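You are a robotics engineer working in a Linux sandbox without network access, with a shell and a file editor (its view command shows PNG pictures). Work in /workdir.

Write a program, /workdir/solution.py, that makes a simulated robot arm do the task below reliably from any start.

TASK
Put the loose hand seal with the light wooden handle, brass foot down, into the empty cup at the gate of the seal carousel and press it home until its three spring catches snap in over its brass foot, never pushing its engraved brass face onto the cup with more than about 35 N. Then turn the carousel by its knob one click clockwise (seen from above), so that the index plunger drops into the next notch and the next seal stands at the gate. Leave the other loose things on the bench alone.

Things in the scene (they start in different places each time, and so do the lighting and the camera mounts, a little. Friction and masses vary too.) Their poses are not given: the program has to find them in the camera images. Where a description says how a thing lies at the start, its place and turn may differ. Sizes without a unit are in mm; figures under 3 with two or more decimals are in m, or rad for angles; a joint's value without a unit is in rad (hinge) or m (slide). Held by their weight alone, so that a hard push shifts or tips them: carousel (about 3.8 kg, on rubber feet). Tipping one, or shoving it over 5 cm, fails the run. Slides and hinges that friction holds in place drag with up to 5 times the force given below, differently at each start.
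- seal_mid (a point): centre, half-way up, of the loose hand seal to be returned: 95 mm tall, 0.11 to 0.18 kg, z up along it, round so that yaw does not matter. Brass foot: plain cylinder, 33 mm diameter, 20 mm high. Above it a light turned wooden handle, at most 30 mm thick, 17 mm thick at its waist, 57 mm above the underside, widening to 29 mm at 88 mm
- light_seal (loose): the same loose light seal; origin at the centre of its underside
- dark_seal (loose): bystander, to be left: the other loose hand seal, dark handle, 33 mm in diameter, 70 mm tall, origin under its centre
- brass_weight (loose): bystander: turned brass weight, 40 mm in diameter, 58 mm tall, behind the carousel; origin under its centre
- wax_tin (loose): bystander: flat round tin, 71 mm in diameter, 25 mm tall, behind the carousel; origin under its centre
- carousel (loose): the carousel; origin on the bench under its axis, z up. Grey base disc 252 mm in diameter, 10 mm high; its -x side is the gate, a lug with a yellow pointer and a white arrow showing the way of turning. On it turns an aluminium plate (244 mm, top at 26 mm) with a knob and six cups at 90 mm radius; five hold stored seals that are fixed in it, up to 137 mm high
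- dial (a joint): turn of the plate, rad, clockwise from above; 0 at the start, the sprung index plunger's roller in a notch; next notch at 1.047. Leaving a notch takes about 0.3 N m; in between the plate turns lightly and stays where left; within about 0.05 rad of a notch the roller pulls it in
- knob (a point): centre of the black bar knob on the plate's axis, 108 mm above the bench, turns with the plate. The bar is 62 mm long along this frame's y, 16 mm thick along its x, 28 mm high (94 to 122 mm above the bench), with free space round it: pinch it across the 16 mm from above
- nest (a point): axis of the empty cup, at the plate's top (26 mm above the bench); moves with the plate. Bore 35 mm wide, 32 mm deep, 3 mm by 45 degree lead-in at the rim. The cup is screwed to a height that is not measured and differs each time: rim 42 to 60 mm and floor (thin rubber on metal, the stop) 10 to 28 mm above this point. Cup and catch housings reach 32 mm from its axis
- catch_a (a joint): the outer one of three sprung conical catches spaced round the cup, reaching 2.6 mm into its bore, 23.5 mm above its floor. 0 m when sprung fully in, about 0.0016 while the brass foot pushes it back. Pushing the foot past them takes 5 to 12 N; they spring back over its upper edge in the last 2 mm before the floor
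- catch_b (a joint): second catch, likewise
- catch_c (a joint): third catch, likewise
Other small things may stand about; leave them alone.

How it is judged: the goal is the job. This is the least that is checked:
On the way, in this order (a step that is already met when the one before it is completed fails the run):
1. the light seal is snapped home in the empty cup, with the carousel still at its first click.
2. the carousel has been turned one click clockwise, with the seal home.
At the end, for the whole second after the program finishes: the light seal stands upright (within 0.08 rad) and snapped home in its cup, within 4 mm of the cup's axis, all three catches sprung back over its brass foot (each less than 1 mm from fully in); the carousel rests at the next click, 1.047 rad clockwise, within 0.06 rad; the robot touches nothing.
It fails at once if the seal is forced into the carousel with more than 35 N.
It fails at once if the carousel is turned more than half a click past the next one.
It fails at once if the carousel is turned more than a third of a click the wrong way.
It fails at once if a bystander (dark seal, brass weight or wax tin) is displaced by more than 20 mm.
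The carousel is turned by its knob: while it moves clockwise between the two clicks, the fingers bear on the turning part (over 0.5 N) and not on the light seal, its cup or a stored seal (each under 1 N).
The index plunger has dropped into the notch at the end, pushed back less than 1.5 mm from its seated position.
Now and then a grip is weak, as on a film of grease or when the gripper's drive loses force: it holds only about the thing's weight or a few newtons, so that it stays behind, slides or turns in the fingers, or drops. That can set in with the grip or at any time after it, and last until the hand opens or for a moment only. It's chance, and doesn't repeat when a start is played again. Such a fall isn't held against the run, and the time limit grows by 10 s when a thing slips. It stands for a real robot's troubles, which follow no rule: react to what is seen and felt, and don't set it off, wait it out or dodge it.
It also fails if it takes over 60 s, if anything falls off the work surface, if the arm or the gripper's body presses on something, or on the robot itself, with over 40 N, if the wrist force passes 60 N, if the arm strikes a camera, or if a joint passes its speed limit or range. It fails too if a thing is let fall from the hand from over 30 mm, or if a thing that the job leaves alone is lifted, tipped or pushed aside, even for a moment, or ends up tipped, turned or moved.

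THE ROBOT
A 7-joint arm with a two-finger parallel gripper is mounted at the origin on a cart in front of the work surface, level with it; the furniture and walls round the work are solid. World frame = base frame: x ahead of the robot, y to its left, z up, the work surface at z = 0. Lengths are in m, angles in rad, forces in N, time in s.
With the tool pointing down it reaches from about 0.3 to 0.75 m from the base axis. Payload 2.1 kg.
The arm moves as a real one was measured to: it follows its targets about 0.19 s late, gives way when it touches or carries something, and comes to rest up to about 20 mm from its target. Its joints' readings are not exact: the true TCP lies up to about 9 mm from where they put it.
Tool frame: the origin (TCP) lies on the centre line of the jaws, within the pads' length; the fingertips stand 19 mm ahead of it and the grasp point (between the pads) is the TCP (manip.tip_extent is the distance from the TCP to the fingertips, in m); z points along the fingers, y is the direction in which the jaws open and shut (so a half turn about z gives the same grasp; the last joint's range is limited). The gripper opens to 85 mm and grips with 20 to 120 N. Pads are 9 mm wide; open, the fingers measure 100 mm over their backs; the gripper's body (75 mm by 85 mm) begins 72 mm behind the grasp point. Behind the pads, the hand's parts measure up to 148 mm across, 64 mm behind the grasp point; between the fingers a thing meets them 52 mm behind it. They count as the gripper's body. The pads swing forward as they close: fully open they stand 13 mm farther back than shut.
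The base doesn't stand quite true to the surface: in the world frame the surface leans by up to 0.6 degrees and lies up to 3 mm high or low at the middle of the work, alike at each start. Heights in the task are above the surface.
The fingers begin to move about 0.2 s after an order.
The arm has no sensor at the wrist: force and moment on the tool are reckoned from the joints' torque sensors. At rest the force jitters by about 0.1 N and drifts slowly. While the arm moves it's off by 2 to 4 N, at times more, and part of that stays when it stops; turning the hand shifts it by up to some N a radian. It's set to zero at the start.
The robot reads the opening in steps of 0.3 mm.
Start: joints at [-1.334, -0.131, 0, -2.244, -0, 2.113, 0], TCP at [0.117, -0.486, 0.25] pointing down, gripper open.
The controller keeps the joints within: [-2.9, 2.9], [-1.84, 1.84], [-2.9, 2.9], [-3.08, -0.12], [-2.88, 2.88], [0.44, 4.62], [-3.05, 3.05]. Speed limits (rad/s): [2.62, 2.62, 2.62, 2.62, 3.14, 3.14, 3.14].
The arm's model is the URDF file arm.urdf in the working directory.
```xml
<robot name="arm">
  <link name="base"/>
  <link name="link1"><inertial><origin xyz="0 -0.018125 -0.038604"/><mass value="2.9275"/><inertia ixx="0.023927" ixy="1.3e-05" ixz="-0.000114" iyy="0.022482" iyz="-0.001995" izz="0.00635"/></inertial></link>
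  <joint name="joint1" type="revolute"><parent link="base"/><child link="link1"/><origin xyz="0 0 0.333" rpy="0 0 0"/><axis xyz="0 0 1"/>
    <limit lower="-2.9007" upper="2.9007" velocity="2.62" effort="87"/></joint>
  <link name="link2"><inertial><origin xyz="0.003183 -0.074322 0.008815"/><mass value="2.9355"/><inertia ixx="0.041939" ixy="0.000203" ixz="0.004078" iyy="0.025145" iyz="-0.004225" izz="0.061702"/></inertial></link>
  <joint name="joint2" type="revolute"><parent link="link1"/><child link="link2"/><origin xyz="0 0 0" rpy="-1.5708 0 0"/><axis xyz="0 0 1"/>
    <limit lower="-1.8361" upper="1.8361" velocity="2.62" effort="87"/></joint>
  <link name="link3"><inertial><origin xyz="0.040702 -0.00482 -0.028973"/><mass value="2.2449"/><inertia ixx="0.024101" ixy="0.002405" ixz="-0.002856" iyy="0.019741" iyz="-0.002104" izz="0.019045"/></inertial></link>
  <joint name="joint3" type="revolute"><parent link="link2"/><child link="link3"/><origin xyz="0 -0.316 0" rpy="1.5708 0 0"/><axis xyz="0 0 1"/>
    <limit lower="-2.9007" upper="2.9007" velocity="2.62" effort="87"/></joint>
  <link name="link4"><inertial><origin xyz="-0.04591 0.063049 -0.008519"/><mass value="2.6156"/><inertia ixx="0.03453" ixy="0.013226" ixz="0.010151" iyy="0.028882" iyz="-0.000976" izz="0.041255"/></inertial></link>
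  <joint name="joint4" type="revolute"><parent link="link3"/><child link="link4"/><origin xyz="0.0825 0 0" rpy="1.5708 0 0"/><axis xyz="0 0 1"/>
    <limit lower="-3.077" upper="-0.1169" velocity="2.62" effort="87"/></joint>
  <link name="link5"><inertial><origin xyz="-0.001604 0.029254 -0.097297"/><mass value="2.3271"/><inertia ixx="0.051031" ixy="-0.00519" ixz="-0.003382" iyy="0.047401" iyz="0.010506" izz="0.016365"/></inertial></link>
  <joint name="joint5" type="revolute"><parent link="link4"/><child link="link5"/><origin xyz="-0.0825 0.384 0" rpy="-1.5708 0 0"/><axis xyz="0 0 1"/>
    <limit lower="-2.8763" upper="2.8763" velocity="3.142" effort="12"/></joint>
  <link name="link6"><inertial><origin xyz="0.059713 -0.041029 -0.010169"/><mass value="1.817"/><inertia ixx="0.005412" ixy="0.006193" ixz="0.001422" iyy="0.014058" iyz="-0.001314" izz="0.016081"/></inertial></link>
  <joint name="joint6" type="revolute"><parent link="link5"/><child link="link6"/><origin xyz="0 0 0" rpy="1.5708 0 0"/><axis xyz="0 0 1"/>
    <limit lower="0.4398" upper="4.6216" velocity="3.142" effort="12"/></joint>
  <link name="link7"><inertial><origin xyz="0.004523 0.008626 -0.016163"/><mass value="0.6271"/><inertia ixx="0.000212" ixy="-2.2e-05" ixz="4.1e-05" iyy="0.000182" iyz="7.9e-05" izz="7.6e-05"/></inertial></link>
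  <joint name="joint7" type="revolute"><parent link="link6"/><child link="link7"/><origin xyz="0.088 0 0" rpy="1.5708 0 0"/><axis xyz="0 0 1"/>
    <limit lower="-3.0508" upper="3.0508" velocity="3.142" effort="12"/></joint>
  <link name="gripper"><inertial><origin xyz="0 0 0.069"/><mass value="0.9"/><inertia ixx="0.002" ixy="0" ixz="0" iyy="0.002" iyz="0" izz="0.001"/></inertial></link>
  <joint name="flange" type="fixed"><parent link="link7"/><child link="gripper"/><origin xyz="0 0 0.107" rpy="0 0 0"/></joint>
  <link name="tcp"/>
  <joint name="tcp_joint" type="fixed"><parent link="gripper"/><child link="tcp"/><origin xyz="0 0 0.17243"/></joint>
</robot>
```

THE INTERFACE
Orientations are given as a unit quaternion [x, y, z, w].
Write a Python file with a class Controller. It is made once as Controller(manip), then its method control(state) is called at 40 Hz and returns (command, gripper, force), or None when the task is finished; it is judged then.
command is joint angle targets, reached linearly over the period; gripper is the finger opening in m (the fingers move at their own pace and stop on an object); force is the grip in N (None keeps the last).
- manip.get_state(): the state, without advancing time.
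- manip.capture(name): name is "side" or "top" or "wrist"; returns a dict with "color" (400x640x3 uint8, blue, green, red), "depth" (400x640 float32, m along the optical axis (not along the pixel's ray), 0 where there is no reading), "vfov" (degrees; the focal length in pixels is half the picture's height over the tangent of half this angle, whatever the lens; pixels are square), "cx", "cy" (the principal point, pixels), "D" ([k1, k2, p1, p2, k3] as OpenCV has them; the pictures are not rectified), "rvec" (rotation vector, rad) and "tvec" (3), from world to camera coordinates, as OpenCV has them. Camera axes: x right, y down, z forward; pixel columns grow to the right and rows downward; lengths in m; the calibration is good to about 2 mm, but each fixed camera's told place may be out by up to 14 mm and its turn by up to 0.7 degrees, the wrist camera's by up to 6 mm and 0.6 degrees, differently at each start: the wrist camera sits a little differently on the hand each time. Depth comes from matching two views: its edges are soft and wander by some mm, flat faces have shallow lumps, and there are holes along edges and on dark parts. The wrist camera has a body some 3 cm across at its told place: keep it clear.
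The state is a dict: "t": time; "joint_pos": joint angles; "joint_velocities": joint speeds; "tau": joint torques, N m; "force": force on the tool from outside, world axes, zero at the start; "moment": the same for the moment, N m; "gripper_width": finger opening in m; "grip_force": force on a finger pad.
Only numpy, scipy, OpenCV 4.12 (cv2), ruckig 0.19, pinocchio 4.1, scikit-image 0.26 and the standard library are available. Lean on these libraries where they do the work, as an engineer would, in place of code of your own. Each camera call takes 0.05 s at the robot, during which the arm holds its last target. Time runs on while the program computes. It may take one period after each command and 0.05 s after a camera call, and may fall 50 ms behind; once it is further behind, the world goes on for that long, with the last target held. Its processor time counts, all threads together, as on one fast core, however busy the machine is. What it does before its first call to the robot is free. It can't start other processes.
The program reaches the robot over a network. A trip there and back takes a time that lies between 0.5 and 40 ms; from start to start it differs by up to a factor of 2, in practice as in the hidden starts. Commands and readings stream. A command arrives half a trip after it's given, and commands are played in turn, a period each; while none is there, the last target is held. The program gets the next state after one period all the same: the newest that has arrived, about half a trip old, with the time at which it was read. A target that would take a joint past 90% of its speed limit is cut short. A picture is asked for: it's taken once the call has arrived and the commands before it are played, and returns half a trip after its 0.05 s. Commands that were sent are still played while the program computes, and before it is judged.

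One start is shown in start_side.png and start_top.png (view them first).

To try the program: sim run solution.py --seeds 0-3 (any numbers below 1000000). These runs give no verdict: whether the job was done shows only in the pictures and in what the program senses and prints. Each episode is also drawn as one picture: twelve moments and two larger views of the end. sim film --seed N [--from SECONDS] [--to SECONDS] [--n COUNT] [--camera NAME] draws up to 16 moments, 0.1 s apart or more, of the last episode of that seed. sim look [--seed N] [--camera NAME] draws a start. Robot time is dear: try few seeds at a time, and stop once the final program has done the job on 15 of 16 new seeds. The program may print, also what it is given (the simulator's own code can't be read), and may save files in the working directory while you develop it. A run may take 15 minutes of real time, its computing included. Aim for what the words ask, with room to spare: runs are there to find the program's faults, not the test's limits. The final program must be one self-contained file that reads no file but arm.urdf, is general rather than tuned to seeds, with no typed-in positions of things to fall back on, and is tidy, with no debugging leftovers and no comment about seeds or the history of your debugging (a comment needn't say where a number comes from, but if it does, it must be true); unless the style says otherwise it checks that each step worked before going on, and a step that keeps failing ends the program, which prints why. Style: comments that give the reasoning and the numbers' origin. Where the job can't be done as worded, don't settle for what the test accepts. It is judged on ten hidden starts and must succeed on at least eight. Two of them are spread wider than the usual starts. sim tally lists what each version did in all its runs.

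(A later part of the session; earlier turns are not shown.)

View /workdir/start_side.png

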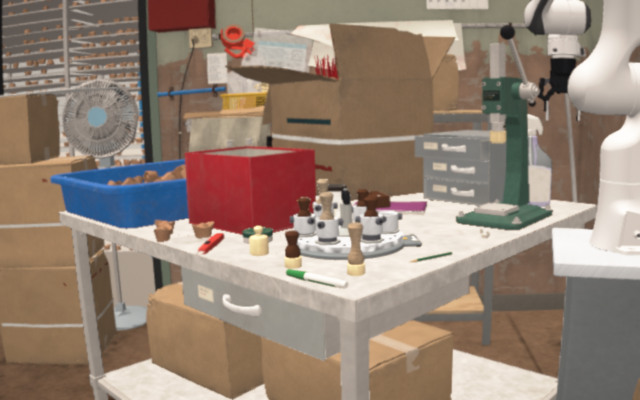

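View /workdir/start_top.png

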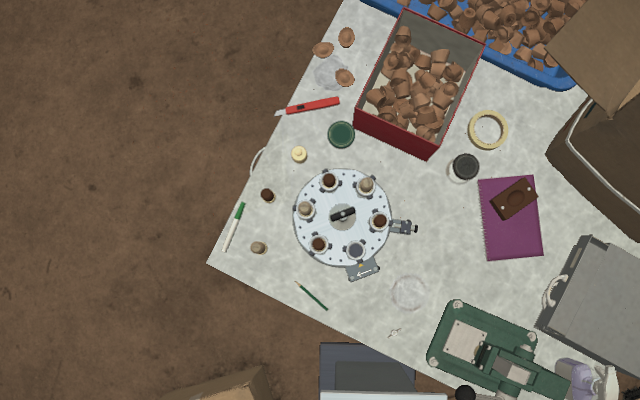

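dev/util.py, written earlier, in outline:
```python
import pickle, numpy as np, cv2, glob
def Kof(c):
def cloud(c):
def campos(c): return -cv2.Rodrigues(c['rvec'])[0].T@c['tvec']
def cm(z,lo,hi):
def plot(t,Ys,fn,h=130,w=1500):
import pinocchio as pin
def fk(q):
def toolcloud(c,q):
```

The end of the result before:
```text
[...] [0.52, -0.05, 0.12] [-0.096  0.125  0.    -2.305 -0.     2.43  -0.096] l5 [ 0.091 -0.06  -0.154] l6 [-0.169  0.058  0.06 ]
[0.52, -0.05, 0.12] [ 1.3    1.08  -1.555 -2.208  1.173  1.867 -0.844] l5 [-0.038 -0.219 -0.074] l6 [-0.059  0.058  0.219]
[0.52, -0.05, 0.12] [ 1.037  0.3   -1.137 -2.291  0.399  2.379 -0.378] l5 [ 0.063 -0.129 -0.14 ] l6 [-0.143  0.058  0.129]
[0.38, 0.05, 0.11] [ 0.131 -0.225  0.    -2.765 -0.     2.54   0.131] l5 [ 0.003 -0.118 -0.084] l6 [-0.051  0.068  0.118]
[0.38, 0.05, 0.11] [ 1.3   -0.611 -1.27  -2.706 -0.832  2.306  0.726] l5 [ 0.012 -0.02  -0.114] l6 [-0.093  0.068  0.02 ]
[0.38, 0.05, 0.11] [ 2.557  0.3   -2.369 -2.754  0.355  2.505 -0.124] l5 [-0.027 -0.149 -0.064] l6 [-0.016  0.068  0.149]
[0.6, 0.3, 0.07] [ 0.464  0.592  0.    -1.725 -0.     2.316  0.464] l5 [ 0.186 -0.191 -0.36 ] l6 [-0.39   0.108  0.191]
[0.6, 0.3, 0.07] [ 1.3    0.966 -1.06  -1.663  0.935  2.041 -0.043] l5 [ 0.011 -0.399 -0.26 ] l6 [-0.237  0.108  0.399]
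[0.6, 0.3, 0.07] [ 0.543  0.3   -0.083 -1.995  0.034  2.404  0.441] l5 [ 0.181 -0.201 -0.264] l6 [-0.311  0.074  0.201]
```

```bash
cd /workdir/dev; cat > p1_arm.py <<'E'
"""Return the light seal to the carousel's empty cup, then index the carousel one click.

The top camera says roughly where things are. Everything that needs millimetres is
measured with the wrist camera from close by, in the same picture as the fingers or the
held seal, so that the errors of the joints and of the camera mount drop out. The job is
a generator that yields once per control period; each step is checked before the next.
"""
from collections import deque

import cv2
import numpy as np
import pinocchio as pin
from scipy import ndimage
from scipy.interpolate import CubicSpline
from scipy.optimize import least_squares
from skimage.graph import route_through_array

DT = 0.025
MM = 0.001
UP = np.array([0.0, 0.0, 1.0])


def wrap(angle):
    return (angle + np.pi) % (2 * np.pi) - np.pi


def heading(vector):
    return np.arctan2(vector[1], vector[0])


def along(angle):
    return np.array([np.cos(angle), np.sin(angle), 0.0])


def unit(vector):
    return vector / np.linalg.norm(vector)


def at_height(point, z):
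    return np.array([point[0], point[1], z])


def pointing_down(yaw):
    """Tool orientation with the fingers down and the tool's x axis at this heading."""
    return pin.exp3(yaw * UP) @ np.diag([1.0, -1.0, -1.0])


def rotation_onto(a, b):
    """The least rotation that takes unit vector a to unit vector b."""
    return pin.Quaternion.FromTwoVectors(a, b).matrix()


class Failure(Exception):
    """A step did not work; the message says why."""


# ------------------------------------------------------------------------------ the arm

class Arm:
    """Kinematics, and a servo that makes the soft, sticky arm follow `self.q` closely.

    The arm behaves like a spring and damper in the joints plus one at the flange, with dry
    joint friction that leaves it 10 to 30 mrad short. The figures are rounded from a fit of
    that model to a logged free motion. The servo works out the torque that friction, damping
    and inertia will take and offsets the target by that torque over the stiffness.
    """
    JOINT_STIFFNESS = np.diag([40.0, 30, 50, 25, 35, 25, 10])
    JOINT_DAMPING = np.diag([5.0, 6.5, 5, 5.5, 3, 2, 1])
    FLANGE_STIFFNESS = np.diag([380.0, 380, 380, 15, 15, 15])
    FLANGE_DAMPING = np.diag([35.0, 35, 35, 2, 2, 2])
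    FRICTION = np.array([0.76, 0.95, 0.7, 0.88, 0.7, 0.85, 0.46])
    SAG = 2.0               # N that the arm's own gravity compensation leaves uncarried
    LAG = 0.115             # s from command to reading once the damping is fed forward
    GAIN = 0.7              # stiffness added by feedback; the lag leaves no room for much more
    LOWER = np.array([-2.9, -1.84, -2.9, -3.08, -2.88, 0.44, -3.05]) + 0.06
    UPPER = np.array([2.9, 1.84, 2.9, -0.12, 2.88, 4.62, 3.05]) - 0.06
    # The elbow is kept this far to the left of the arm's plane: the press's lever stands at
    # wrist height just to the right of the forearm when the hand is at the gate.
    ELBOW_SWING = 0.09

    def __init__(self):
        self.model = pin.buildModelFromUrdf("arm.urdf")
        self.data = self.model.createData()
        self.tcp = self.model.getFrameId("tcp")
        self.flange = self.model.getFrameId("gripper")
        self.q = None
        self.history = deque(maxlen=16)
        self.velocity = np.zeros(7)
        self.sliding = np.zeros(7)      # which way each joint's friction is taken up, -1 to 1
        self.trim = np.zeros(7)         # integral torque
        self.error = np.zeros(7)
        self.touching = False           # in contact errors are not integrated away
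        self.pressing = False

    def fk(self, q):
        pin.framesForwardKinematics(self.model, self.data, q)
        frame = self.data.oMf[self.tcp]
        return frame.translation.copy(), frame.rotation.copy()

    def jacobian(self, q, frame):
        return pin.computeFrameJacobian(self.model, self.data, q, frame, pin.LOCAL_WORLD_ALIGNED)

    def swing(self, q):
        """How far the elbow stands left of the upright plane through base and TCP, and its slope."""
        left = along(heading(self.fk(q)[0]) + np.pi / 2)
        elbow = self.model.getFrameId("link4")
        return left @ self.data.oMf[elbow].translation.copy(), left @ self.jacobian(q, elbow)[:3]

    def ik(self, position, rotation, q, swing=None):
        """Joints for a pose, starting from q; with no swing given, by the least joint motion."""
        for _ in range(80):
            p, r = self.fk(q)
            miss = np.r_[position - p, pin.log3(rotation @ r.T)]
            jac = self.jacobian(q, self.tcp)
            if swing is not None:
                offset, slope = self.swing(q)
                miss, jac = np.r_[miss, swing - offset], np.vstack([jac, slope])
            if np.abs(miss).max() < 1e-5:
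                if np.all(q > self.LOWER) and np.all(q < self.UPPER):
                    return q
                break
            step = jac.T @ np.linalg.solve(jac @ jac.T + 1e-5 * np.eye(len(miss)), miss)
            q = q + step * min(1.0, 0.2 / np.abs(step).max())
        raise Failure(f"the arm cannot reach {np.round(position, 3)}")

    def command(self, state):
        """The joint targets to send this period."""
        t, q = state["t"], np.asarray(state["joint_pos"])
        velocity = (self.q - self.history[-1][1]) / DT if self.history else np.zeros(7)
        acceleration = np.clip((velocity - self.velocity) / DT, -6, 6)
        self.velocity = velocity
        self.history.append((t, self.q))
        times, targets = map(np.array, zip(*self.history))
        error = np.array([np.interp(t - self.LAG, times, column) for column in targets.T]) - q
        self.error = error

        jac = self.jacobian(q, self.flange)
        stiffness = self.JOINT_STIFFNESS + jac.T @ self.FLANGE_STIFFNESS @ jac
        damping = self.JOINT_DAMPING + jac.T @ self.FLANGE_DAMPING @ jac
        # Friction is taken up the way a joint is to move or, standing, the way it is off.
        drive = velocity * DT / 0.0004
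        if not self.touching:
            off = error - np.clip(error, -DZ, DZ)
            drive += off * DT * KE
            # The lag is not known well enough to trust the error of a fast move.
            if np.abs(velocity).max() < 0.25:
                self.trim += KI * DT * np.diag(stiffness) * np.clip(off, -0.006, 0.006)
                self.trim = np.clip(self.trim, -self.FRICTION, self.FRICTION)
        self.sliding = np.clip(self.sliding + np.clip(drive, -0.5, 0.5), -1, 1)

        # Less than the whole friction is offset: more than the whole would make a joint hunt.
        torque = (pin.crba(self.model, self.data, q) @ acceleration + damping @ velocity
                  + FC * self.FRICTION * self.sliding + self.trim + self.SAG * jac[2]
                  + self.GAIN * stiffness @ error)
        if self.pressing:
            # A target sunk below a blocked hand would also shove and twist it, the stiffness
            # being skew. That part of the error is turned into a purely vertical 1 N/mm.
            jac = self.jacobian(q, self.tcp)
            sunk = jac[2] @ error
            torque += sunk * (1000.0 * jac[2] - (1 + self.GAIN) * stiffness @ np.linalg.pinv(jac)[:, 2])
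        return np.clip(self.q + np.linalg.solve(stiffness, torque), self.LOWER - 0.03, self.UPPER + 0.03)

    def timed(self, path, length, speed):
        """Sample a path of joint vectors once a period, starting and ending smoothly."""
        spline = CubicSpline(np.linspace(0, 1, len(path)), path)
        sweep = np.abs(np.diff(path, axis=0)).max() * (len(path) - 1)
        # A minimum-jerk move peaks at 1.875 times its mean speed and 5.77 L/T^2 acceleration.
        # Bounds: the given speed, 1.2 m/s^2, and per joint 1.5 rad/s and 5 rad/s^2.
        duration = max(1.875 * length / speed, np.sqrt(5.77 * length / 1.2),
                       1.875 * sweep / 1.5, np.sqrt(5.77 * sweep / 5.0), 0.25)
        u = np.linspace(0, 1, int(np.ceil(duration / DT)) + 1)[1:]
        return spline(u ** 3 * (10 - 15 * u + 6 * u ** 2))
E
cat > tune.py <<'E'
import os,sys,itertools;os.chdir('/workdir')
src=open('dev/p1_arm.py').read();exec(src)
np.set_printoptions(linewidth=220,precision=2,suppress=True)
Kq=np.diag([40,30,50,25,35,25,10.]);Dq=np.diag([5.3,6.9,4.9,5.7,3,2.1,1.05])
def episode(seed):
    rng=np.random.default_rng(seed);A=Arm();B=Arm();f=A.FRICTION*rng.uniform(.75,1.25)*rng.uniform(.85,1.15,7);sag=rng.uniform(0,4);dl=rng.uniform(.1,.135)
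    q=A.ik(np.array([.5,.05,.25]),pointing_down(0),np.array([-1,-.3,1,-2.2,0,2,0]),.09);A.q=q.copy();v=np.zeros(7);T=[-1];C=[q.copy()];t=0;h=.0125;res=[]
    def tick():
        nonlocal q,v,t
        C.append(A.command(dict(t=t,joint_pos=q)));T.append(t);CC=np.array(C[-12:])
        J=B.jacobian(q,B.flange);K=Kq+J.T@np.diag([350]*3+[15.4]*3)@J;D=Dq+J.T@np.diag([32]*3+[2]*3)@J;M=pin.crba(B.model,B.data,q)+.1*np.eye(7);H=M/h+D+h*K
        for _ in range(2):
            c=np.array([np.interp(t-dl,T[-12:],x) for x in CC.T]);r=M@v/h+K@(c-q)-sag*J[2]
            for it in range(5):
                for j in range(7):
                    u=r[j]-H[j]@v+H[j,j]*v[j];v[j]=np.sign(u)*max(abs(u)-f[j],0)/H[j,j]
            q=q+h*v;t+=h
    for p,sw,sp in (([.45,0,.2],.09,.3),([.52,.3,.19],.09,.3),([.53,.29,.125],None,.2),([.532,.291,.07],None,.1),([.45,0,.16],.09,.3),([.453,-.002,.16],None,.1),([.452,0,.16],None,.1),([.452,0,.115],None,.035)):
        p=np.array(p);p0,R=A.fk(A.q);path=[A.q];s0=A.swing(A.q)[0]
        for u in np.linspace(0,1,15)[1:]: path.append(A.ik(p0+(p-p0)*u,R,path[-1],None if sw is None else s0+(sw-s0)*u))
        mx=0
        for x in A.timed(np.array(path),np.linalg.norm(p-p0),sp):
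            A.q=x;tick();mx=max(mx,np.linalg.norm((A.jacobian(q,A.tcp)@A.error)[:2]))
        e=[]
        for i in range(28): tick();e.append(np.linalg.norm(A.fk(q)[0]-p))
        res.append([mx*1e3,e[9]*1e3,e[17]*1e3,e[-1]*1e3,np.linalg.norm(pin.log3(A.fk(q)[1]@R.T))*1e3])
    return res
from multiprocessing import Pool
def job(c):
    global DZ,KE,KI,FC
    DZ,KE,KI,FC,Arm.GAIN=c;r=np.array([episode(s) for s in range(6)]);return c,r.mean((0,1)),r.max((0,1)),r[:,5:].mean((0,1)),r[:,5:].max((0,1))
if __name__=='__main__':
  for x in Pool(4).imap(job,list(itertools.product([.0003],[0,1000,3000],[1.5,3.5],[.7,.85],[.5,.9]))): print(*x)
E
time OMP_NUM_THREADS=1 python tune.py
```

```text
(0.0003, 0, 1.5, 0.7, 0.5) [3.79 2.23 1.97 1.86 4.78] [ 9.14  5.75  5.45  4.49 11.51] [2.05 1.48 1.22 1.16 3.22] [4.38 5.11 4.4  3.96 9.73]
(0.0003, 0, 1.5, 0.7, 0.9) [3.63 2.05 1.68 1.73 5.04] [ 8.8   6.15  5.09  4.73 17.42] [1.86 1.16 0.96 0.93 2.69] [2.87 2.94 2.53 2.74 5.97]
(0.0003, 0, 1.5, 0.85, 0.5) [3.85 2.52 2.38 2.28 5.72] [ 8.94  6.16  5.34  5.32 13.  ] [2.36 1.57 1.54 1.52 4.15] [3.87 4.23 3.81 3.81 7.35]
(0.0003, 0, 1.5, 0.85, 0.9) [3.76 2.25 1.95 2.07 5.7 ] [ 8.6   6.3   4.54  4.35 18.77] [2.25 1.54 1.43 1.47 3.58] [4.11 4.32 4.07 4.35 9.54]
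(0.0003, 0, 3.5, 0.7, 0.5) [4.01 2.68 2.2  2.19 6.59] [10.08  6.86  5.52  4.22 18.23] [2.48 1.99 1.63 1.73 4.29] [3.97 4.85 3.88 3.87 9.74]
(0.0003, 0, 3.5, 0.7, 0.9) [3.65 2.39 2.12 2.03 6.58] [ 8.84  6.36  5.88  5.37 17.85] [2.11 1.93 1.63 1.68 4.96] [ 3.22  3.19  3.25  3.23 11.66]
(0.0003, 0, 3.5, 0.85, 0.5) [4.25 2.92 2.52 2.59 8.18] [ 8.94  7.01  4.95  4.71 21.21] [2.89 2.34 2.25 2.28 5.71] [ 4.15  5.89  4.95  4.64 12.71]
(0.0003, 0, 3.5, 0.85, 0.9) [3.98 2.65 2.41 2.39 7.68] [ 8.6   6.05  5.93  5.46 19.5 ] [2.5  2.35 2.15 2.13 5.35] [ 3.65  4.29  4.46  3.61 10.9 ]
(0.0003, 1000, 1.5, 0.7, 0.5) [3.17 1.85 1.29 1.26 3.69] [9.14 4.55 3.95 3.32 8.26] [1.58 1.31 1.04 0.93 2.62] [3.85 3.16 2.69 2.28 6.69]
(0.0003, 1000, 1.5, 0.7, 0.9) [3.03 1.65 1.34 1.21 3.52] [ 8.8   5.59  5.78  4.1  12.36] [1.45 1.04 0.73 0.78 2.03] [3.02 2.53 1.68 1.53 5.26]
(0.0003, 1000, 1.5, 0.85, 0.5) [2.89 1.7  1.14 1.21 3.82] [8.94 5.41 3.9  3.68 9.13] [1.36 0.99 0.82 0.75 3.09] [2.7  2.16 2.   1.67 7.11]
(0.0003, 1000, 1.5, 0.85, 0.9) [2.83 1.66 1.45 1.25 3.97] [ 8.6   6.16  6.14  4.26 12.08] [1.3  0.91 0.81 0.79 2.58] [2.12 2.08 2.03 2.04 6.98]
(0.0003, 1000, 3.5, 0.7, 0.5) [3.48 2.12 1.7  1.76 4.52] [ 9.14  5.51  3.93  4.31 11.67] [1.73 1.44 1.18 1.19 3.76] [ 3.81  4.23  2.15  2.38 10.25]
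(0.0003, 1000, 3.5, 0.7, 0.9) [3.37 1.98 1.76 1.71 5.23] [ 8.8   6.82  6.11  4.52 17.37] [1.83 1.19 1.06 1.25 4.25] [2.95 3.55 2.44 2.35 8.41]
(0.0003, 1000, 3.5, 0.85, 0.5) [3.63 2.11 1.85 1.96 5.23] [ 8.94  5.48  4.3   4.85 12.63] [1.89 1.27 1.29 1.41 3.97] [3.2  4.06 2.79 3.15 7.35]
(0.0003, 1000, 3.5, 0.85, 0.9) [3.41 2.15 2.11 1.91 5.41] [ 8.6   6.45  6.79  4.91 13.35] [1.94 1.42 1.46 1.29 4.17] [3.12 3.13 2.78 3.05 8.46]
(0.0003, 3000, 1.5, 0.7, 0.5) [3.24 1.74 1.25 1.15 3.38] [9.14 4.34 3.87 3.05 9.04] [1.6  1.32 0.99 0.84 2.53] [3.87 3.29 2.82 2.39 6.7 ]
(0.0003, 3000, 1.5, 0.7, 0.9) [3.04 1.49 1.44 1.   3.08] [8.8  5.1  6.   3.35 9.05] [1.41 1.04 0.71 0.65 1.96] [2.98 2.73 1.89 1.46 5.84]
(0.0003, 3000, 1.5, 0.85, 0.5) [2.83 1.56 1.22 1.12 3.06] [8.94 5.28 3.27 3.8  9.55] [1.33 0.91 0.71 0.63 2.39] [2.61 2.34 1.96 1.75 5.49]
(0.0003, 3000, 1.5, 0.85, 0.9) [2.89 1.36 1.57 1.08 3.11] [8.6  5.33 6.94 3.7  9.88] [1.34 0.58 0.62 0.58 2.04] [2.62 1.82 1.72 1.54 5.03]
(0.0003, 3000, 3.5, 0.7, 0.5) [3.32 1.92 1.64 1.46 3.62] [ 9.14  5.04  4.27  3.84 11.07] [1.5  1.32 1.01 0.81 2.74] [3.48 5.04 2.67 1.64 6.75]
(0.0003, 3000, 3.5, 0.7, 0.9) [3.22 1.81 1.78 1.38 3.99] [ 8.8   6.46  6.53  4.99 12.92] [1.4  1.06 0.73 0.86 2.73] [2.11 3.35 1.65 2.04 4.67]
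(0.0003, 3000, 3.5, 0.85, 0.5) [3.23 1.87 1.8  1.65 4.03] [ 8.94  4.54  4.68  4.6  10.22] [1.63 1.09 0.88 1.   3.36] [3.29 4.49 1.92 2.25 6.82]
(0.0003, 3000, 3.5, 0.85, 0.9) [3.24 1.86 2.24 1.77 4.64] [ 8.6   6.68  7.34  4.12 12.48] [1.61 1.11 1.28 1.11 3.55] [3.19 3.35 3.3  2.93 8.43]

real	0m39.548s
user	2m20.978s
sys	0m0.610s
```

```bash
cd /workdir/dev; sed -i 's/itertools.product(.*))): print/itertools.product([.0003],[3000,8000],[0.3,.8],[.75,.9],[.4,.7]))): print/' tune.py; OMP_NUM_THREADS=1 python tune.py
cat > a8.py <<'E'
from util import *
from scipy.optimize import least_squares as ls
caps,log=pickle.load(open('e.pkl','rb'))
ims=[];im2=[]
for n in ('knob','over','seal'):
    c=caps[n];W=cloud(c);k=np.isfinite(W[...,0]);P=W[k];col=c['color'][k]
    B=P[(abs(P[:,2])<.015)&(np.hypot(P[:,0]-.5,P[:,1]-.1)<.3)]
    for th in (.01,.005,.003,.002):
        co=np.linalg.lstsq(np.c_[B[:,:2]-[.5,.1],np.ones(len(B))],B[:,2],rcond=None)[0];B=B[abs(np.c_[B[:,:2]-[.5,.1],np.ones(len(B))]@co-B[:,2])<th]
    nrm=np.r_[-co[:2],1];nrm/=np.linalg.norm(nrm);Rl=cv2.Rodrigues(np.cross(nrm,[0,0,1]))[0]
    P=(P-[.5,.1,co[2]])@Rl.T+[.5,.1,0]
    k=(np.hypot(P[:,0]-.552,P[:,1]-.05)<.045)&(P[:,2]>.115)&(P[:,2]<.13);m=P[k].mean(0);V=np.linalg.svd(P[k,:2]-m[:2],full_matrices=False)[2]
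    Q=np.c_[(P[:,:2]-m[:2])@V.T,-P[:,2]];k=(np.hypot(Q[:,0],Q[:,1])<.045)&(P[:,2]>.07)
    ims.append(np.hstack([scat(Q[k],col[k],0,1,(-40,40),(-30,30),6),scat(Q[k],col[k],0,2,(-40,40),(-130,-70),6),scat(Q[k],col[k],1,2,(-20,20),(-130,-70),6)]))
cv2.imwrite('v.png',np.vstack(ims))
E
python a8.py
```

View /workdir/dev/v.png

```text
(0.0003, 3000, 0.3, 0.75, 0.4) [3.15 1.88 1.55 1.54 4.63] [ 9.15  4.02  4.03  3.86 10.09] [1.54 1.5  1.47 1.39 4.42] [ 2.87  3.34  3.34  3.32 10.09]
(0.0003, 3000, 0.3, 0.75, 0.7) [3.   1.77 1.5  1.39 3.74] [8.9  4.8  4.49 3.2  8.97] [1.49 1.4  1.27 1.23 3.62] [2.78 3.33 3.1  3.07 8.61]
(0.0003, 3000, 0.3, 0.9, 0.4) [2.86 1.75 1.43 1.34 3.73] [8.97 4.49 3.75 3.35 8.25] [1.34 1.25 1.2  1.09 3.62] [2.42 3.09 2.9  2.86 8.25]
(0.0003, 3000, 0.3, 0.9, 0.7) [2.71 1.59 1.51 1.21 3.5 ] [8.72 4.75 5.05 3.65 7.44] [1.34 1.09 1.02 0.88 3.01] [2.27 2.17 2.   1.79 6.39]
(0.0003, 3000, 0.8, 0.75, 0.4) [3.22 1.79 1.37 1.32 4.17] [ 9.15  4.01  3.99  3.9  12.23] [1.55 1.32 1.18 1.05 3.59] [ 3.17  4.01  3.95  3.9  12.23]
(0.0003, 3000, 0.8, 0.75, 0.7) [2.94 1.58 1.29 1.17 3.32] [8.9  4.79 4.55 3.37 8.11] [1.35 1.1  0.94 0.84 2.85] [2.67 2.84 2.69 2.41 8.11]
(0.0003, 3000, 0.8, 0.9, 0.4) [2.86 1.65 1.28 1.18 3.56] [8.97 4.53 3.6  3.35 9.5 ] [1.3  1.05 0.95 0.85 3.38] [2.34 2.99 2.59 2.2  8.63]
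(0.0003, 3000, 0.8, 0.9, 0.7) [2.74 1.5  1.43 1.17 3.61] [8.72 4.9  5.14 3.87 8.08] [1.34 0.87 0.76 0.74 2.81] [2.32 2.04 1.74 1.7  6.7 ]
(0.0003, 8000, 0.3, 0.75, 0.4) [3.14 1.8  1.57 1.56 4.61] [ 9.15  3.96  4.07  3.91 10.1 ] [1.52 1.47 1.43 1.36 4.45] [ 2.85  3.08  3.08  3.08 10.1 ]
(0.0003, 8000, 0.3, 0.75, 0.7) [2.99 1.67 1.51 1.39 3.67] [8.9  4.47 4.59 2.98 9.  ] [1.47 1.38 1.27 1.2  3.6 ] [2.85 3.18 3.03 2.98 8.45]
(0.0003, 8000, 0.3, 0.9, 0.4) [2.91 1.66 1.4  1.41 3.76] [8.97 4.32 3.69 3.4  8.53] [1.42 1.19 1.16 1.24 3.67] [2.46 3.05 2.88 2.85 8.53]
(0.0003, 8000, 0.3, 0.9, 0.7) [2.81 1.48 1.49 1.18 3.56] [8.72 4.59 5.17 3.   7.03] [1.41 0.98 1.03 0.96 3.21] [2.25 2.18 2.05 1.83 6.66]
(0.0003, 8000, 0.8, 0.75, 0.4) [3.22 1.7  1.39 1.28 3.98] [ 9.15  3.94  4.01  3.79 12.73] [1.56 1.27 1.13 1.02 3.61] [ 3.04  3.6   3.6   3.56 12.73]
(0.0003, 8000, 0.8, 0.75, 0.7) [2.94 1.5  1.34 1.12 3.2 ] [8.9  4.53 4.65 3.11 8.31] [1.35 1.1  0.93 0.84 2.88] [2.75 3.02 2.88 2.58 8.31]
(0.0003, 8000, 0.8, 0.9, 0.4) [2.85 1.55 1.21 1.21 3.52] [8.97 4.36 3.53 3.32 9.3 ] [1.27 0.99 0.84 0.95 3.08] [2.35 2.95 2.54 2.26 9.3 ]
(0.0003, 8000, 0.8, 0.9, 0.7) [2.81 1.43 1.39 1.09 3.52] [8.72 4.74 5.23 3.3  7.4 ] [1.33 0.81 0.79 0.79 2.85] [2.32 2.08 1.73 1.79 6.72]
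```

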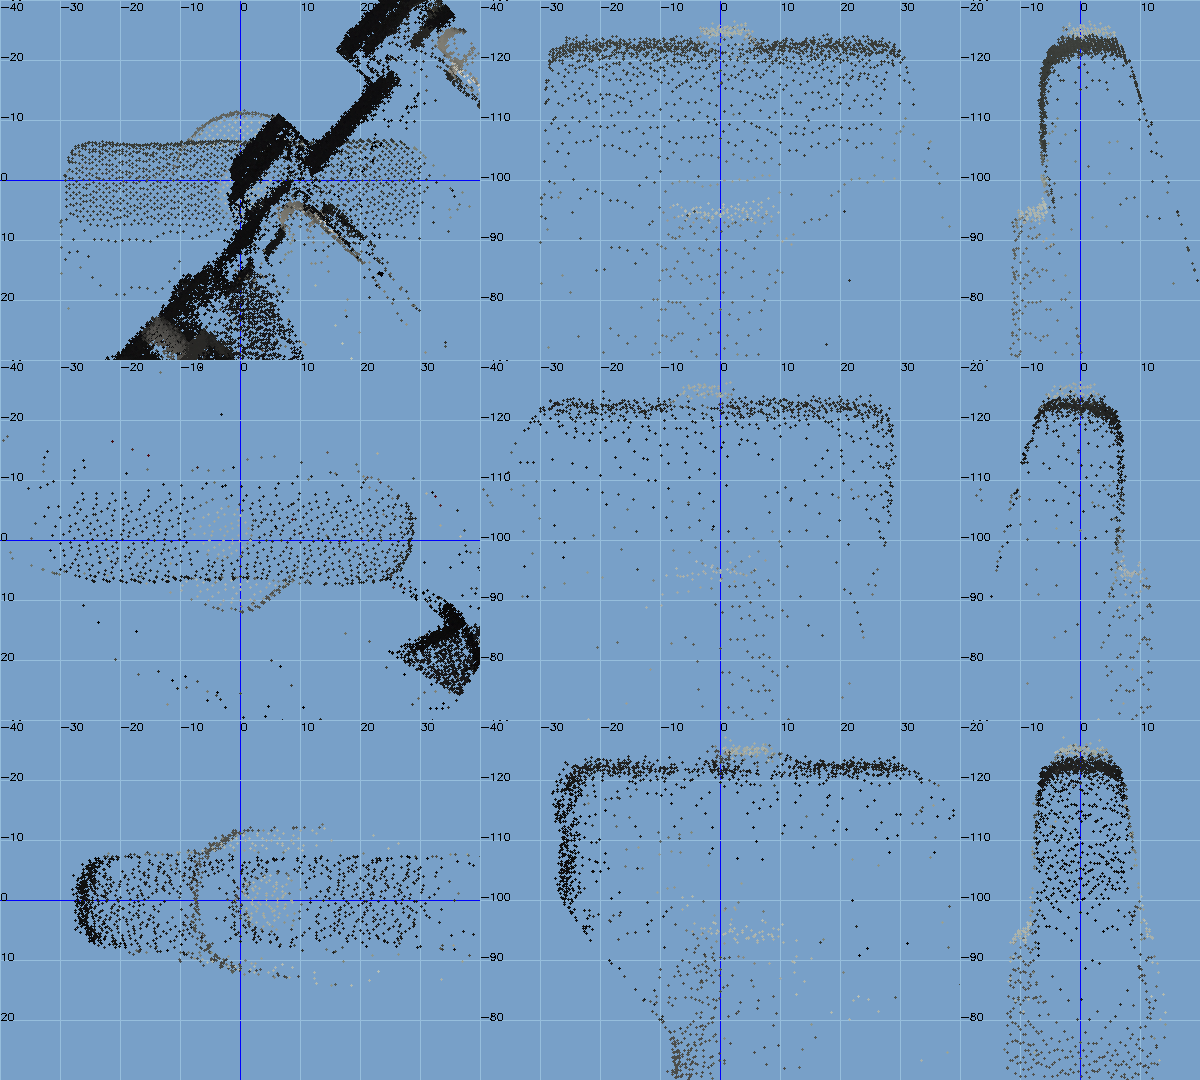

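```bash
cd /workdir/dev; sed -i 's/-DZ, DZ/-0.0003, 0.0003/; s/off \* DT \* KE/off * DT * 5000/; s/KI \* DT/DT/; s/FC \* self/0.85 * self/' p1_arm.py
cat > p2_see.py <<'E'


# --------------------------------------------------------------------------- perception
# The bench frame is the base frame set level and with the bench at z = 0.

SEAL_HEIGHT = 95 * MM
FOOT_RADIUS = 16.5 * MM
CUP_DEPTH = 32 * MM
CUP_CIRCLE = 90 * MM
BASE_RADIUS = 126 * MM
KNOB_TOP = 122 * MM
CLICK = np.pi / 3
# (radius, height) outlines. The seal's: the task's sizes, filled in from wrist depth pictures.
SEAL_OUTLINE = MM * np.array([
    [0, 0], [16.5, 0], [16.5, 20], [14, 20.2], [15, 27], [14.8, 33], [12, 39.5], [9.6, 45],
    [8.5, 54], [8.5, 58], [10, 67], [12, 77], [14.5, 88], [13.3, 92.5], [10, 95], [0, 95]])
# The cup's, from its rim down. The floor is left out: in a cup screwed low the picture shows
# a disc well above the true stop.
CUP_OUTLINE = MM * np.array([[17.5, -18], [17.5, -3], [20.5, 0], [22.5, 0], [22.5, -28]])


def outline_distance(points, origin, axis, outline):
    """Distance of points from the surface got by spinning an outline about an axis."""
    height = (points - origin) @ axis
    radius = np.linalg.norm(points - origin - height[:, None] * axis, axis=1)
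    edge = np.diff(outline, axis=0)
    dr, dh = radius[:, None] - outline[:-1, 0], height[:, None] - outline[:-1, 1]
    share = np.clip((dr * edge[:, 0] + dh * edge[:, 1]) / (edge ** 2).sum(1), 0, 1)
    return np.sqrt(((dr - share * edge[:, 0]) ** 2 + (dh - share * edge[:, 1]) ** 2).min(1))


def thin(points, count):
    return points[np.linspace(0, len(points) - 1, min(count, len(points))).astype(int)]


def near(points, centre, radius):
    return points[np.hypot(points[:, 0] - centre[0], points[:, 1] - centre[1]) < radius]


def robust_fit(distance, start, scale):
    """Minimise a shape's distances, coarsely and then ignoring the strays that depth edges
    throw off. Returns the parameters and the share of points within 2 mm of the shape."""
    x = np.array(start, float)
    for tolerance in (4 * MM, 0.8 * MM):
        x = least_squares(distance, x, x_scale=scale, loss="cauchy", f_scale=tolerance,
                          xtol=1e-4, ftol=1e-4, gtol=None, max_nfev=15).x
    return x, np.mean(np.abs(distance(x)) < 2 * MM)


def fit_seal(points, foot, axis):
    """Refine the seal's pose. Returns its underside's centre, its axis and the fit's quality."""
    points = thin(points, 400)
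    frame = rotation_onto(UP, axis)

    def pose(x):
        direction = unit(frame @ [x[3], x[4], 1.0])
        return x[:3] - direction * SEAL_HEIGHT / 2, direction

    x, quality = robust_fit(lambda x: outline_distance(points, *pose(x), SEAL_OUTLINE),
                            [*(foot + axis * SEAL_HEIGHT / 2), 0, 0], [MM, MM, MM, 0.02, 0.02])
    return (*pose(x), quality)


def fit_cup(points, rim):
    """Refine the centre of the cup's rim from an estimate good to some 4 mm."""
    for reach in (27 * MM, 24.5 * MM):     # the catch housings begin at the 22.5 mm wall
        ring = near(points, rim, reach)
        ring = ring[(ring[:, 2] > rim[2] - 16 * MM) & (ring[:, 2] < rim[2] + 5 * MM)]
        if len(ring) < 80:
            raise Failure("the cup cannot be seen")
        ring = thin(ring, 600)
        rim, quality = robust_fit(lambda x: outline_distance(ring, x, UP, CUP_OUTLINE), rim, MM)
    if quality < 0.55:
        raise Failure("the cup does not look like a cup")
    return rim


def fit_knob(points, centre):
    """The centre of the knob's top and the heading of its bar (to within half a turn)."""
    points = near(points, centre, 48 * MM)
    points = points[(points[:, 2] > 0.1) & (points[:, 2] < 0.13)]
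    top = points[points[:, 2] > KNOB_TOP - 5 * MM]
    if len(top) < 80:
        raise Failure("the knob cannot be seen")
    middle = np.median(top, axis=0)
    bar = np.linalg.svd(top[:, :2] - middle[:2], full_matrices=False)[2][0]
    points = thin(points, 900)

    def distance(x):    # from a 62 x 16 x 28 mm box with edges rounded by 3 mm
        local = (points - x[:3] + 14 * MM * UP) @ pin.exp3(x[3] * UP)
        out = np.abs(local) - MM * np.array([28, 5, 11])
        return np.linalg.norm(np.maximum(out, 0), axis=1) + np.minimum(out.max(1), 0) - 3 * MM

    x, quality = robust_fit(distance, [*middle, heading(bar)], [MM, MM, MM, 0.02])
    if quality < 0.6:
        raise Failure("the knob does not look like a bar")
    return x[:3], x[3]


def bench_plane(points, centre):
    """The bench round a place: (upward normal, a point on it), by RANSAC among the low points."""
    points = near(points[np.abs(points[:, 2]) < 0.022], centre, 0.3)
    if len(points) < 500:
        raise Failure("the bench cannot be seen")
    points = thin(points, 2000)
    design = np.c_[points[:, :2] - centre[:2], np.ones(len(points))]
    triples = np.random.default_rng(0).integers(len(points), size=(80, 3))
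    planes = (np.linalg.pinv(design[triples]) @ points[triples, 2:])[..., 0]
    plane = planes[(np.abs(planes @ design.T - points[:, 2]) < 2 * MM).sum(1).argmax()]
    for _ in range(3):
        on = np.abs(design @ plane - points[:, 2]) < 3 * MM
        plane = np.linalg.lstsq(design[on], points[on, 2], rcond=None)[0]
    return unit(np.array([-plane[0], -plane[1], 1.0])), at_height(centre, plane[2])


def pixel_rays(picture):
    """For each pixel, its point in the camera's frame at a depth of 1."""
    rows, columns = picture["depth"].shape
    focal = rows / 2 / np.tan(np.radians(picture["vfov"]) / 2)
    matrix = np.array([[focal, 0, picture["cx"]], [0, focal, picture["cy"]], [0, 0, 1]])
    pixels = np.indices((rows, columns), dtype=np.float32)[::-1].reshape(2, -1).T
    flat = cv2.undistortPoints(pixels[:, None].copy(), matrix, np.asarray(picture["D"], float))[:, 0]
    return np.c_[flat, np.ones(len(flat))]


def told_points(picture, rays):
    """The picture's points in the base frame, going by the camera's told pose."""
    depth = picture["depth"].ravel()
    seen = depth > 0
    rotation = cv2.Rodrigues(np.asarray(picture["rvec"], float))[0]
    return (rays[seen] * depth[seen, None] - np.ravel(picture["tvec"])) @ rotation


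def mount_error(points, opening):
    """Where the open fingers seem to be, less where they are: the wrist camera's offset.

    The points are in the tool frame. The pads' faces lie half the opening either side of the
    TCP, their edges 4.5 mm either side of it; 45 mm long, they end 39 mm behind it when open.
    """
    found = []
    for side in (1, -1):
        out = side * points[:, 1] - opening / 2
        finger = (np.abs(out) < 14 * MM) & (np.abs(points[:, 0]) < 16 * MM) & (points[:, 2] < 0)
        middle = finger & (points[:, 2] > -30 * MM)
        if middle.sum() < 100:
            raise Failure("the wrist camera does not see the fingers")
        face = np.percentile(out[middle], 15)
        pad = finger & (np.abs(out - face) < 0.8 * MM)
        found.append([np.percentile(points[pad & middle, 0], 8) + 4.5 * MM, side * face,
                      np.percentile(points[pad & (points[:, 2] > -50 * MM), 2], 2) + 39 * MM])
    return np.mean(found, axis=0)


def disc(radius):
    """A disc of this radius as a mask of map cells."""
    reach = int(round(radius / HeightMap.CELL))
    return (np.hypot(*np.ogrid[-reach:reach + 1, -reach:reach + 1]) <= reach + 0.25).astype(np.uint8)


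class HeightMap:
    """The highest point in each 4 mm cell of the space in front of the robot."""
    CELL = 4 * MM
    SHAPE = (210, 340)
    VOID = -0.1         # cells with nothing at bench level: beyond its edge, or hidden

    def __init__(self, points):
        self.corner = np.array([0.12, -0.68])
        self.z = np.full(self.SHAPE, self.VOID, np.float32)
        np.maximum.at(self.z, self.cell(points), points[:, 2].astype(np.float32))
        self.z = cv2.medianBlur(self.z, 3)

    def cell(self, points):
        index = np.rint((np.asarray(points)[..., :2] - self.corner) / self.CELL).astype(int)
        return tuple(np.clip(index, 0, np.array(self.SHAPE) - 1).T)

    def place(self, cell):
        return self.corner + self.CELL * np.asarray(cell, float).T

    def best(self, score):
        return at_height(self.place(np.unravel_index(score.argmax(), self.SHAPE)), 0.0)

    def distance(self, centre):
        i, j = np.indices(self.SHAPE)
        x, y = self.corner - centre[:2]
        return np.hypot(x + i * self.CELL, y + j * self.CELL)

    def share(self, low, high, outer, inner=None):
        """For each cell, the share of a disc or ring round it whose height is in a range."""
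        inside = ((self.z > low) & (self.z < high)).astype(np.float32)
        kernel = disc(outer).astype(np.float32)
        if inner:
            hole = disc(inner)
            kernel -= np.pad(hole, (len(kernel) - len(hole)) // 2)
        return cv2.filter2D(inside, -1, kernel / kernel.sum())

    def grown(self, radius):
        return cv2.dilate(self.z, disc(radius))

    def find_carousel(self):
        """The centre of the carousel, and that of its empty cup's rim."""
        # The plate, at 26 mm, shows between the cups and round the knob; outside it is bench.
        score = (self.share(0.019, 0.036, 0.12) + self.share(0.06, 0.145, 0.108, 0.072)
                 + self.share(-0.012, 0.014, 0.15, 0.13))
        if score.max() < 1.3:
            raise Failure("no carousel on the bench")
        centre = self.best(score)
        # Of the six cups, only the empty one is a ring that is lower inside.
        hollow = self.share(0.06, 0.09, 0.024, 0.016) + self.share(0.03, 0.062, 0.012)
        hollow *= (np.abs(self.distance(centre) - CUP_CIRCLE) < 0.012) & (self.grown(0.024) < 0.094)
        if hollow.max() < 1.0:
            raise Failure("the carousel has no empty cup")
        cup = self.best(hollow)
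        ring = self.z[(self.distance(cup) < 0.026) & (self.z > 0.06)]
        return centre, at_height(cup, np.percentile(ring, 70))

    def find_seal(self, carousel):
        """The foot of the loose light seal: the slim thing 95 mm tall standing by itself.
        The dark seal is 70 mm tall and the brass weight 58 mm."""
        labels, _ = ndimage.label((self.z > 0.045) & (self.distance(carousel) > BASE_RADIUS))
        found = []
        for label, box in enumerate(ndimage.find_objects(labels), 1):
            heights = np.where(labels[box] == label, self.z[box], 0)
            top = np.percentile(heights[heights > 0], 75)
            if 4 <= min(heights.shape) and max(heights.shape) <= 12 and abs(top - SEAL_HEIGHT) < 0.013:
                cell = np.argwhere(heights > top - 0.012).mean(0) + [box[0].start, box[1].start]
                found.append((abs(top - SEAL_HEIGHT), *self.place(cell)))
        if not found:
            raise Failure("no light seal stands on the bench")
        return at_height(min(found)[1:], 0.0)


def rounded(corners, radius):
    """Points 4 mm apart along a polyline, its corners rounded; the ends stay where they are."""
    corners = np.array(corners)
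    run = np.r_[0, np.cumsum(np.linalg.norm(np.diff(corners, axis=0), axis=1) + 1e-9)]
    steps = np.linspace(0, run[-1], max(int(run[-1] / (4 * MM)), 8))
    line = np.array([np.interp(steps, run, column) for column in corners.T]).T
    margin = int(radius / MM) + 1
    line = np.pad(line, ((margin, margin), (0, 0)), mode="reflect", reflect_type="odd")
    return ndimage.gaussian_filter1d(line, radius / (4 * MM), axis=0)[margin:-margin]
E
cat > t1.py <<'E'
import os;os.chdir('/workdir')
exec(open('dev/p1_arm.py').read()+open('dev/p2_see.py').read())
import pickle,glob,time
np.set_printoptions(linewidth=220,precision=4,suppress=True)
A=Arm()
for f in sorted(glob.glob('dev/d_*')):
    d=pickle.load(open(f,'rb'));t0=time.process_time()
    P=told_points(d['top'],pixel_rays(d['top']));n,o=bench_plane(P,np.array([.5,0,0]));P=(P-o)@rotation_onto(n,UP).T+at_height(o,0)
    H=HeightMap(P);c,cup=H.find_carousel();print(n,o,c,cup,H.find_seal(c),time.process_time()-t0)
    p,R=A.fk(d['state']['joint_pos']);print('mount',mount_error((told_points(d['wrist'],pixel_rays(d['wrist']))-p)@R,.0854))
caps,log=pickle.load(open('dev/e.pkl','rb'));rays=pixel_rays(caps['cup'])
for k in ('over','seal','cup','knob','c','r0+0.03'):
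    t0=time.process_time();c=caps[k];p,R=A.fk(c['state']['joint_pos']);P=told_points(c,rays);T=(P-p)@R
    if k in('over','seal','cup'): print('mount',mount_error(T,.0854))
    n,o=bench_plane(P,p);P=(P-p)@rotation_onto(n,UP).T+at_height(p,p[2]-o[2]);P=P[P[:,2]<.15];t1=time.process_time()
    print(k,n,'%.3f'%(t1-t0))
    for fn in (lambda:HeightMap(P).find_carousel(),lambda:fit_cup(P,HeightMap(P).find_carousel()[1]),lambda:fit_knob(P,np.array([.55,.05])),lambda:fit_seal(near(P[P[:,2]>.005],[.51,.238],.027),np.array([.51,.238,0]),UP)):
        t0=time.process_time()
        try: print('   ',fn(),'%.3f'%(time.process_time()-t0))
        except Failure as e: print('   ',e)
E
OMP_NUM_THREADS=1 python t1.py
```

```text
[-0.0013 -0.0094  1.    ] [ 0.5     0.     -0.0102] [0.528 0.08  0.   ] [0.448  0.04   0.0674] [0.4911 0.27   0.    ] 0.28317540900000004
mount [ 0.0022  0.0053 -0.0008]
[-0.0014  0.0049  1.    ] [0.5    0.     0.0014] [ 0.56  -0.004  0.   ] [0.472  0.02   0.0767] [0.5041 0.2483 0.    ] 0.19939017000000003
mount [ 0.0029 -0.0006 -0.0022]
mount [ 0.0022  0.0052 -0.0011]
over [-0.028   0.0121  0.9995] 0.130
    (array([0.544, 0.056, 0.   ]), array([0.464 , 0.016 , 0.0735])) 0.073
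    [0.4631 0.0147 0.0741] 0.132
    (array([0.5449, 0.0536, 0.1223]), np.float64(2.0170596428934973)) 0.035
    (array([ 0.5071,  0.2409, -0.0006]), array([0.0131, 0.011 , 0.9999]), np.float64(0.9425)) 0.040
mount [ 0.0021  0.0053 -0.0012]
seal [-0.0289  0.0069  0.9996] 0.098
    (array([0.54 , 0.056, 0.   ]), array([0.464 , 0.016 , 0.0739])) 0.068
    [0.4634 0.0167 0.0738] 0.113
    (array([0.5454, 0.0552, 0.1222]), np.float64(2.0268252902402324)) 0.052
    (array([ 0.5075,  0.2431, -0.0006]), array([ 0.005 , -0.0041,  1.    ]), np.float64(0.9725)) 0.060
mount [ 0.0022  0.0053 -0.0009]
cup [-0.0266  0.0131  0.9996] 0.092
    no carousel on the bench
    no carousel on the bench
    (array([0.5456, 0.0531, 0.1223]), np.float64(2.011826195978005)) 0.035
    (array([ 0.5083,  0.2407, -0.0006]), array([0.0062, 0.0059, 1.    ]), np.float64(0.965)) 0.035
knob [-0.0269  0.0088  0.9996] 0.078
    (array([0.548, 0.06 , 0.   ]), array([0.468, 0.02 , 0.074])) 0.071
    [0.4674 0.0205 0.0741] 0.113
    (array([0.5477, 0.0609, 0.1223]), np.float64(2.0308832288363754)) 0.035
    (array([0.5036, 0.2194, 0.0039]), array([0.1051, 0.3277, 0.9389]), np.float64(0.6767676767676768)) 0.052
c [-0.0274  0.0121  0.9995] 0.082
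    (array([0.54 , 0.056, 0.   ]), array([0.464 , 0.016 , 0.0739])) 0.061
    [0.4635 0.0151 0.0739] 0.091
    (array([0.5453, 0.0537, 0.1223]), np.float64(-1.116407079719381)) 0.026
    (array([ 0.5077,  0.2407, -0.0007]), array([0.0073, 0.0107, 0.9999]), np.float64(0.96)) 0.029
r0+0.03 [-0.0271  0.0122  0.9996] 0.059
    (array([0.544, 0.056, 0.   ]), array([0.464 , 0.016 , 0.0738])) 0.051
    [0.4636 0.0151 0.0739] 0.090
    (array([0.545 , 0.0541, 0.1223]), np.float64(2.015949771649872)) 0.030
    (array([ 0.5081,  0.2405, -0.0007]), array([0.0003, 0.0115, 0.9999]), np.float64(0.955)) 0.031
```

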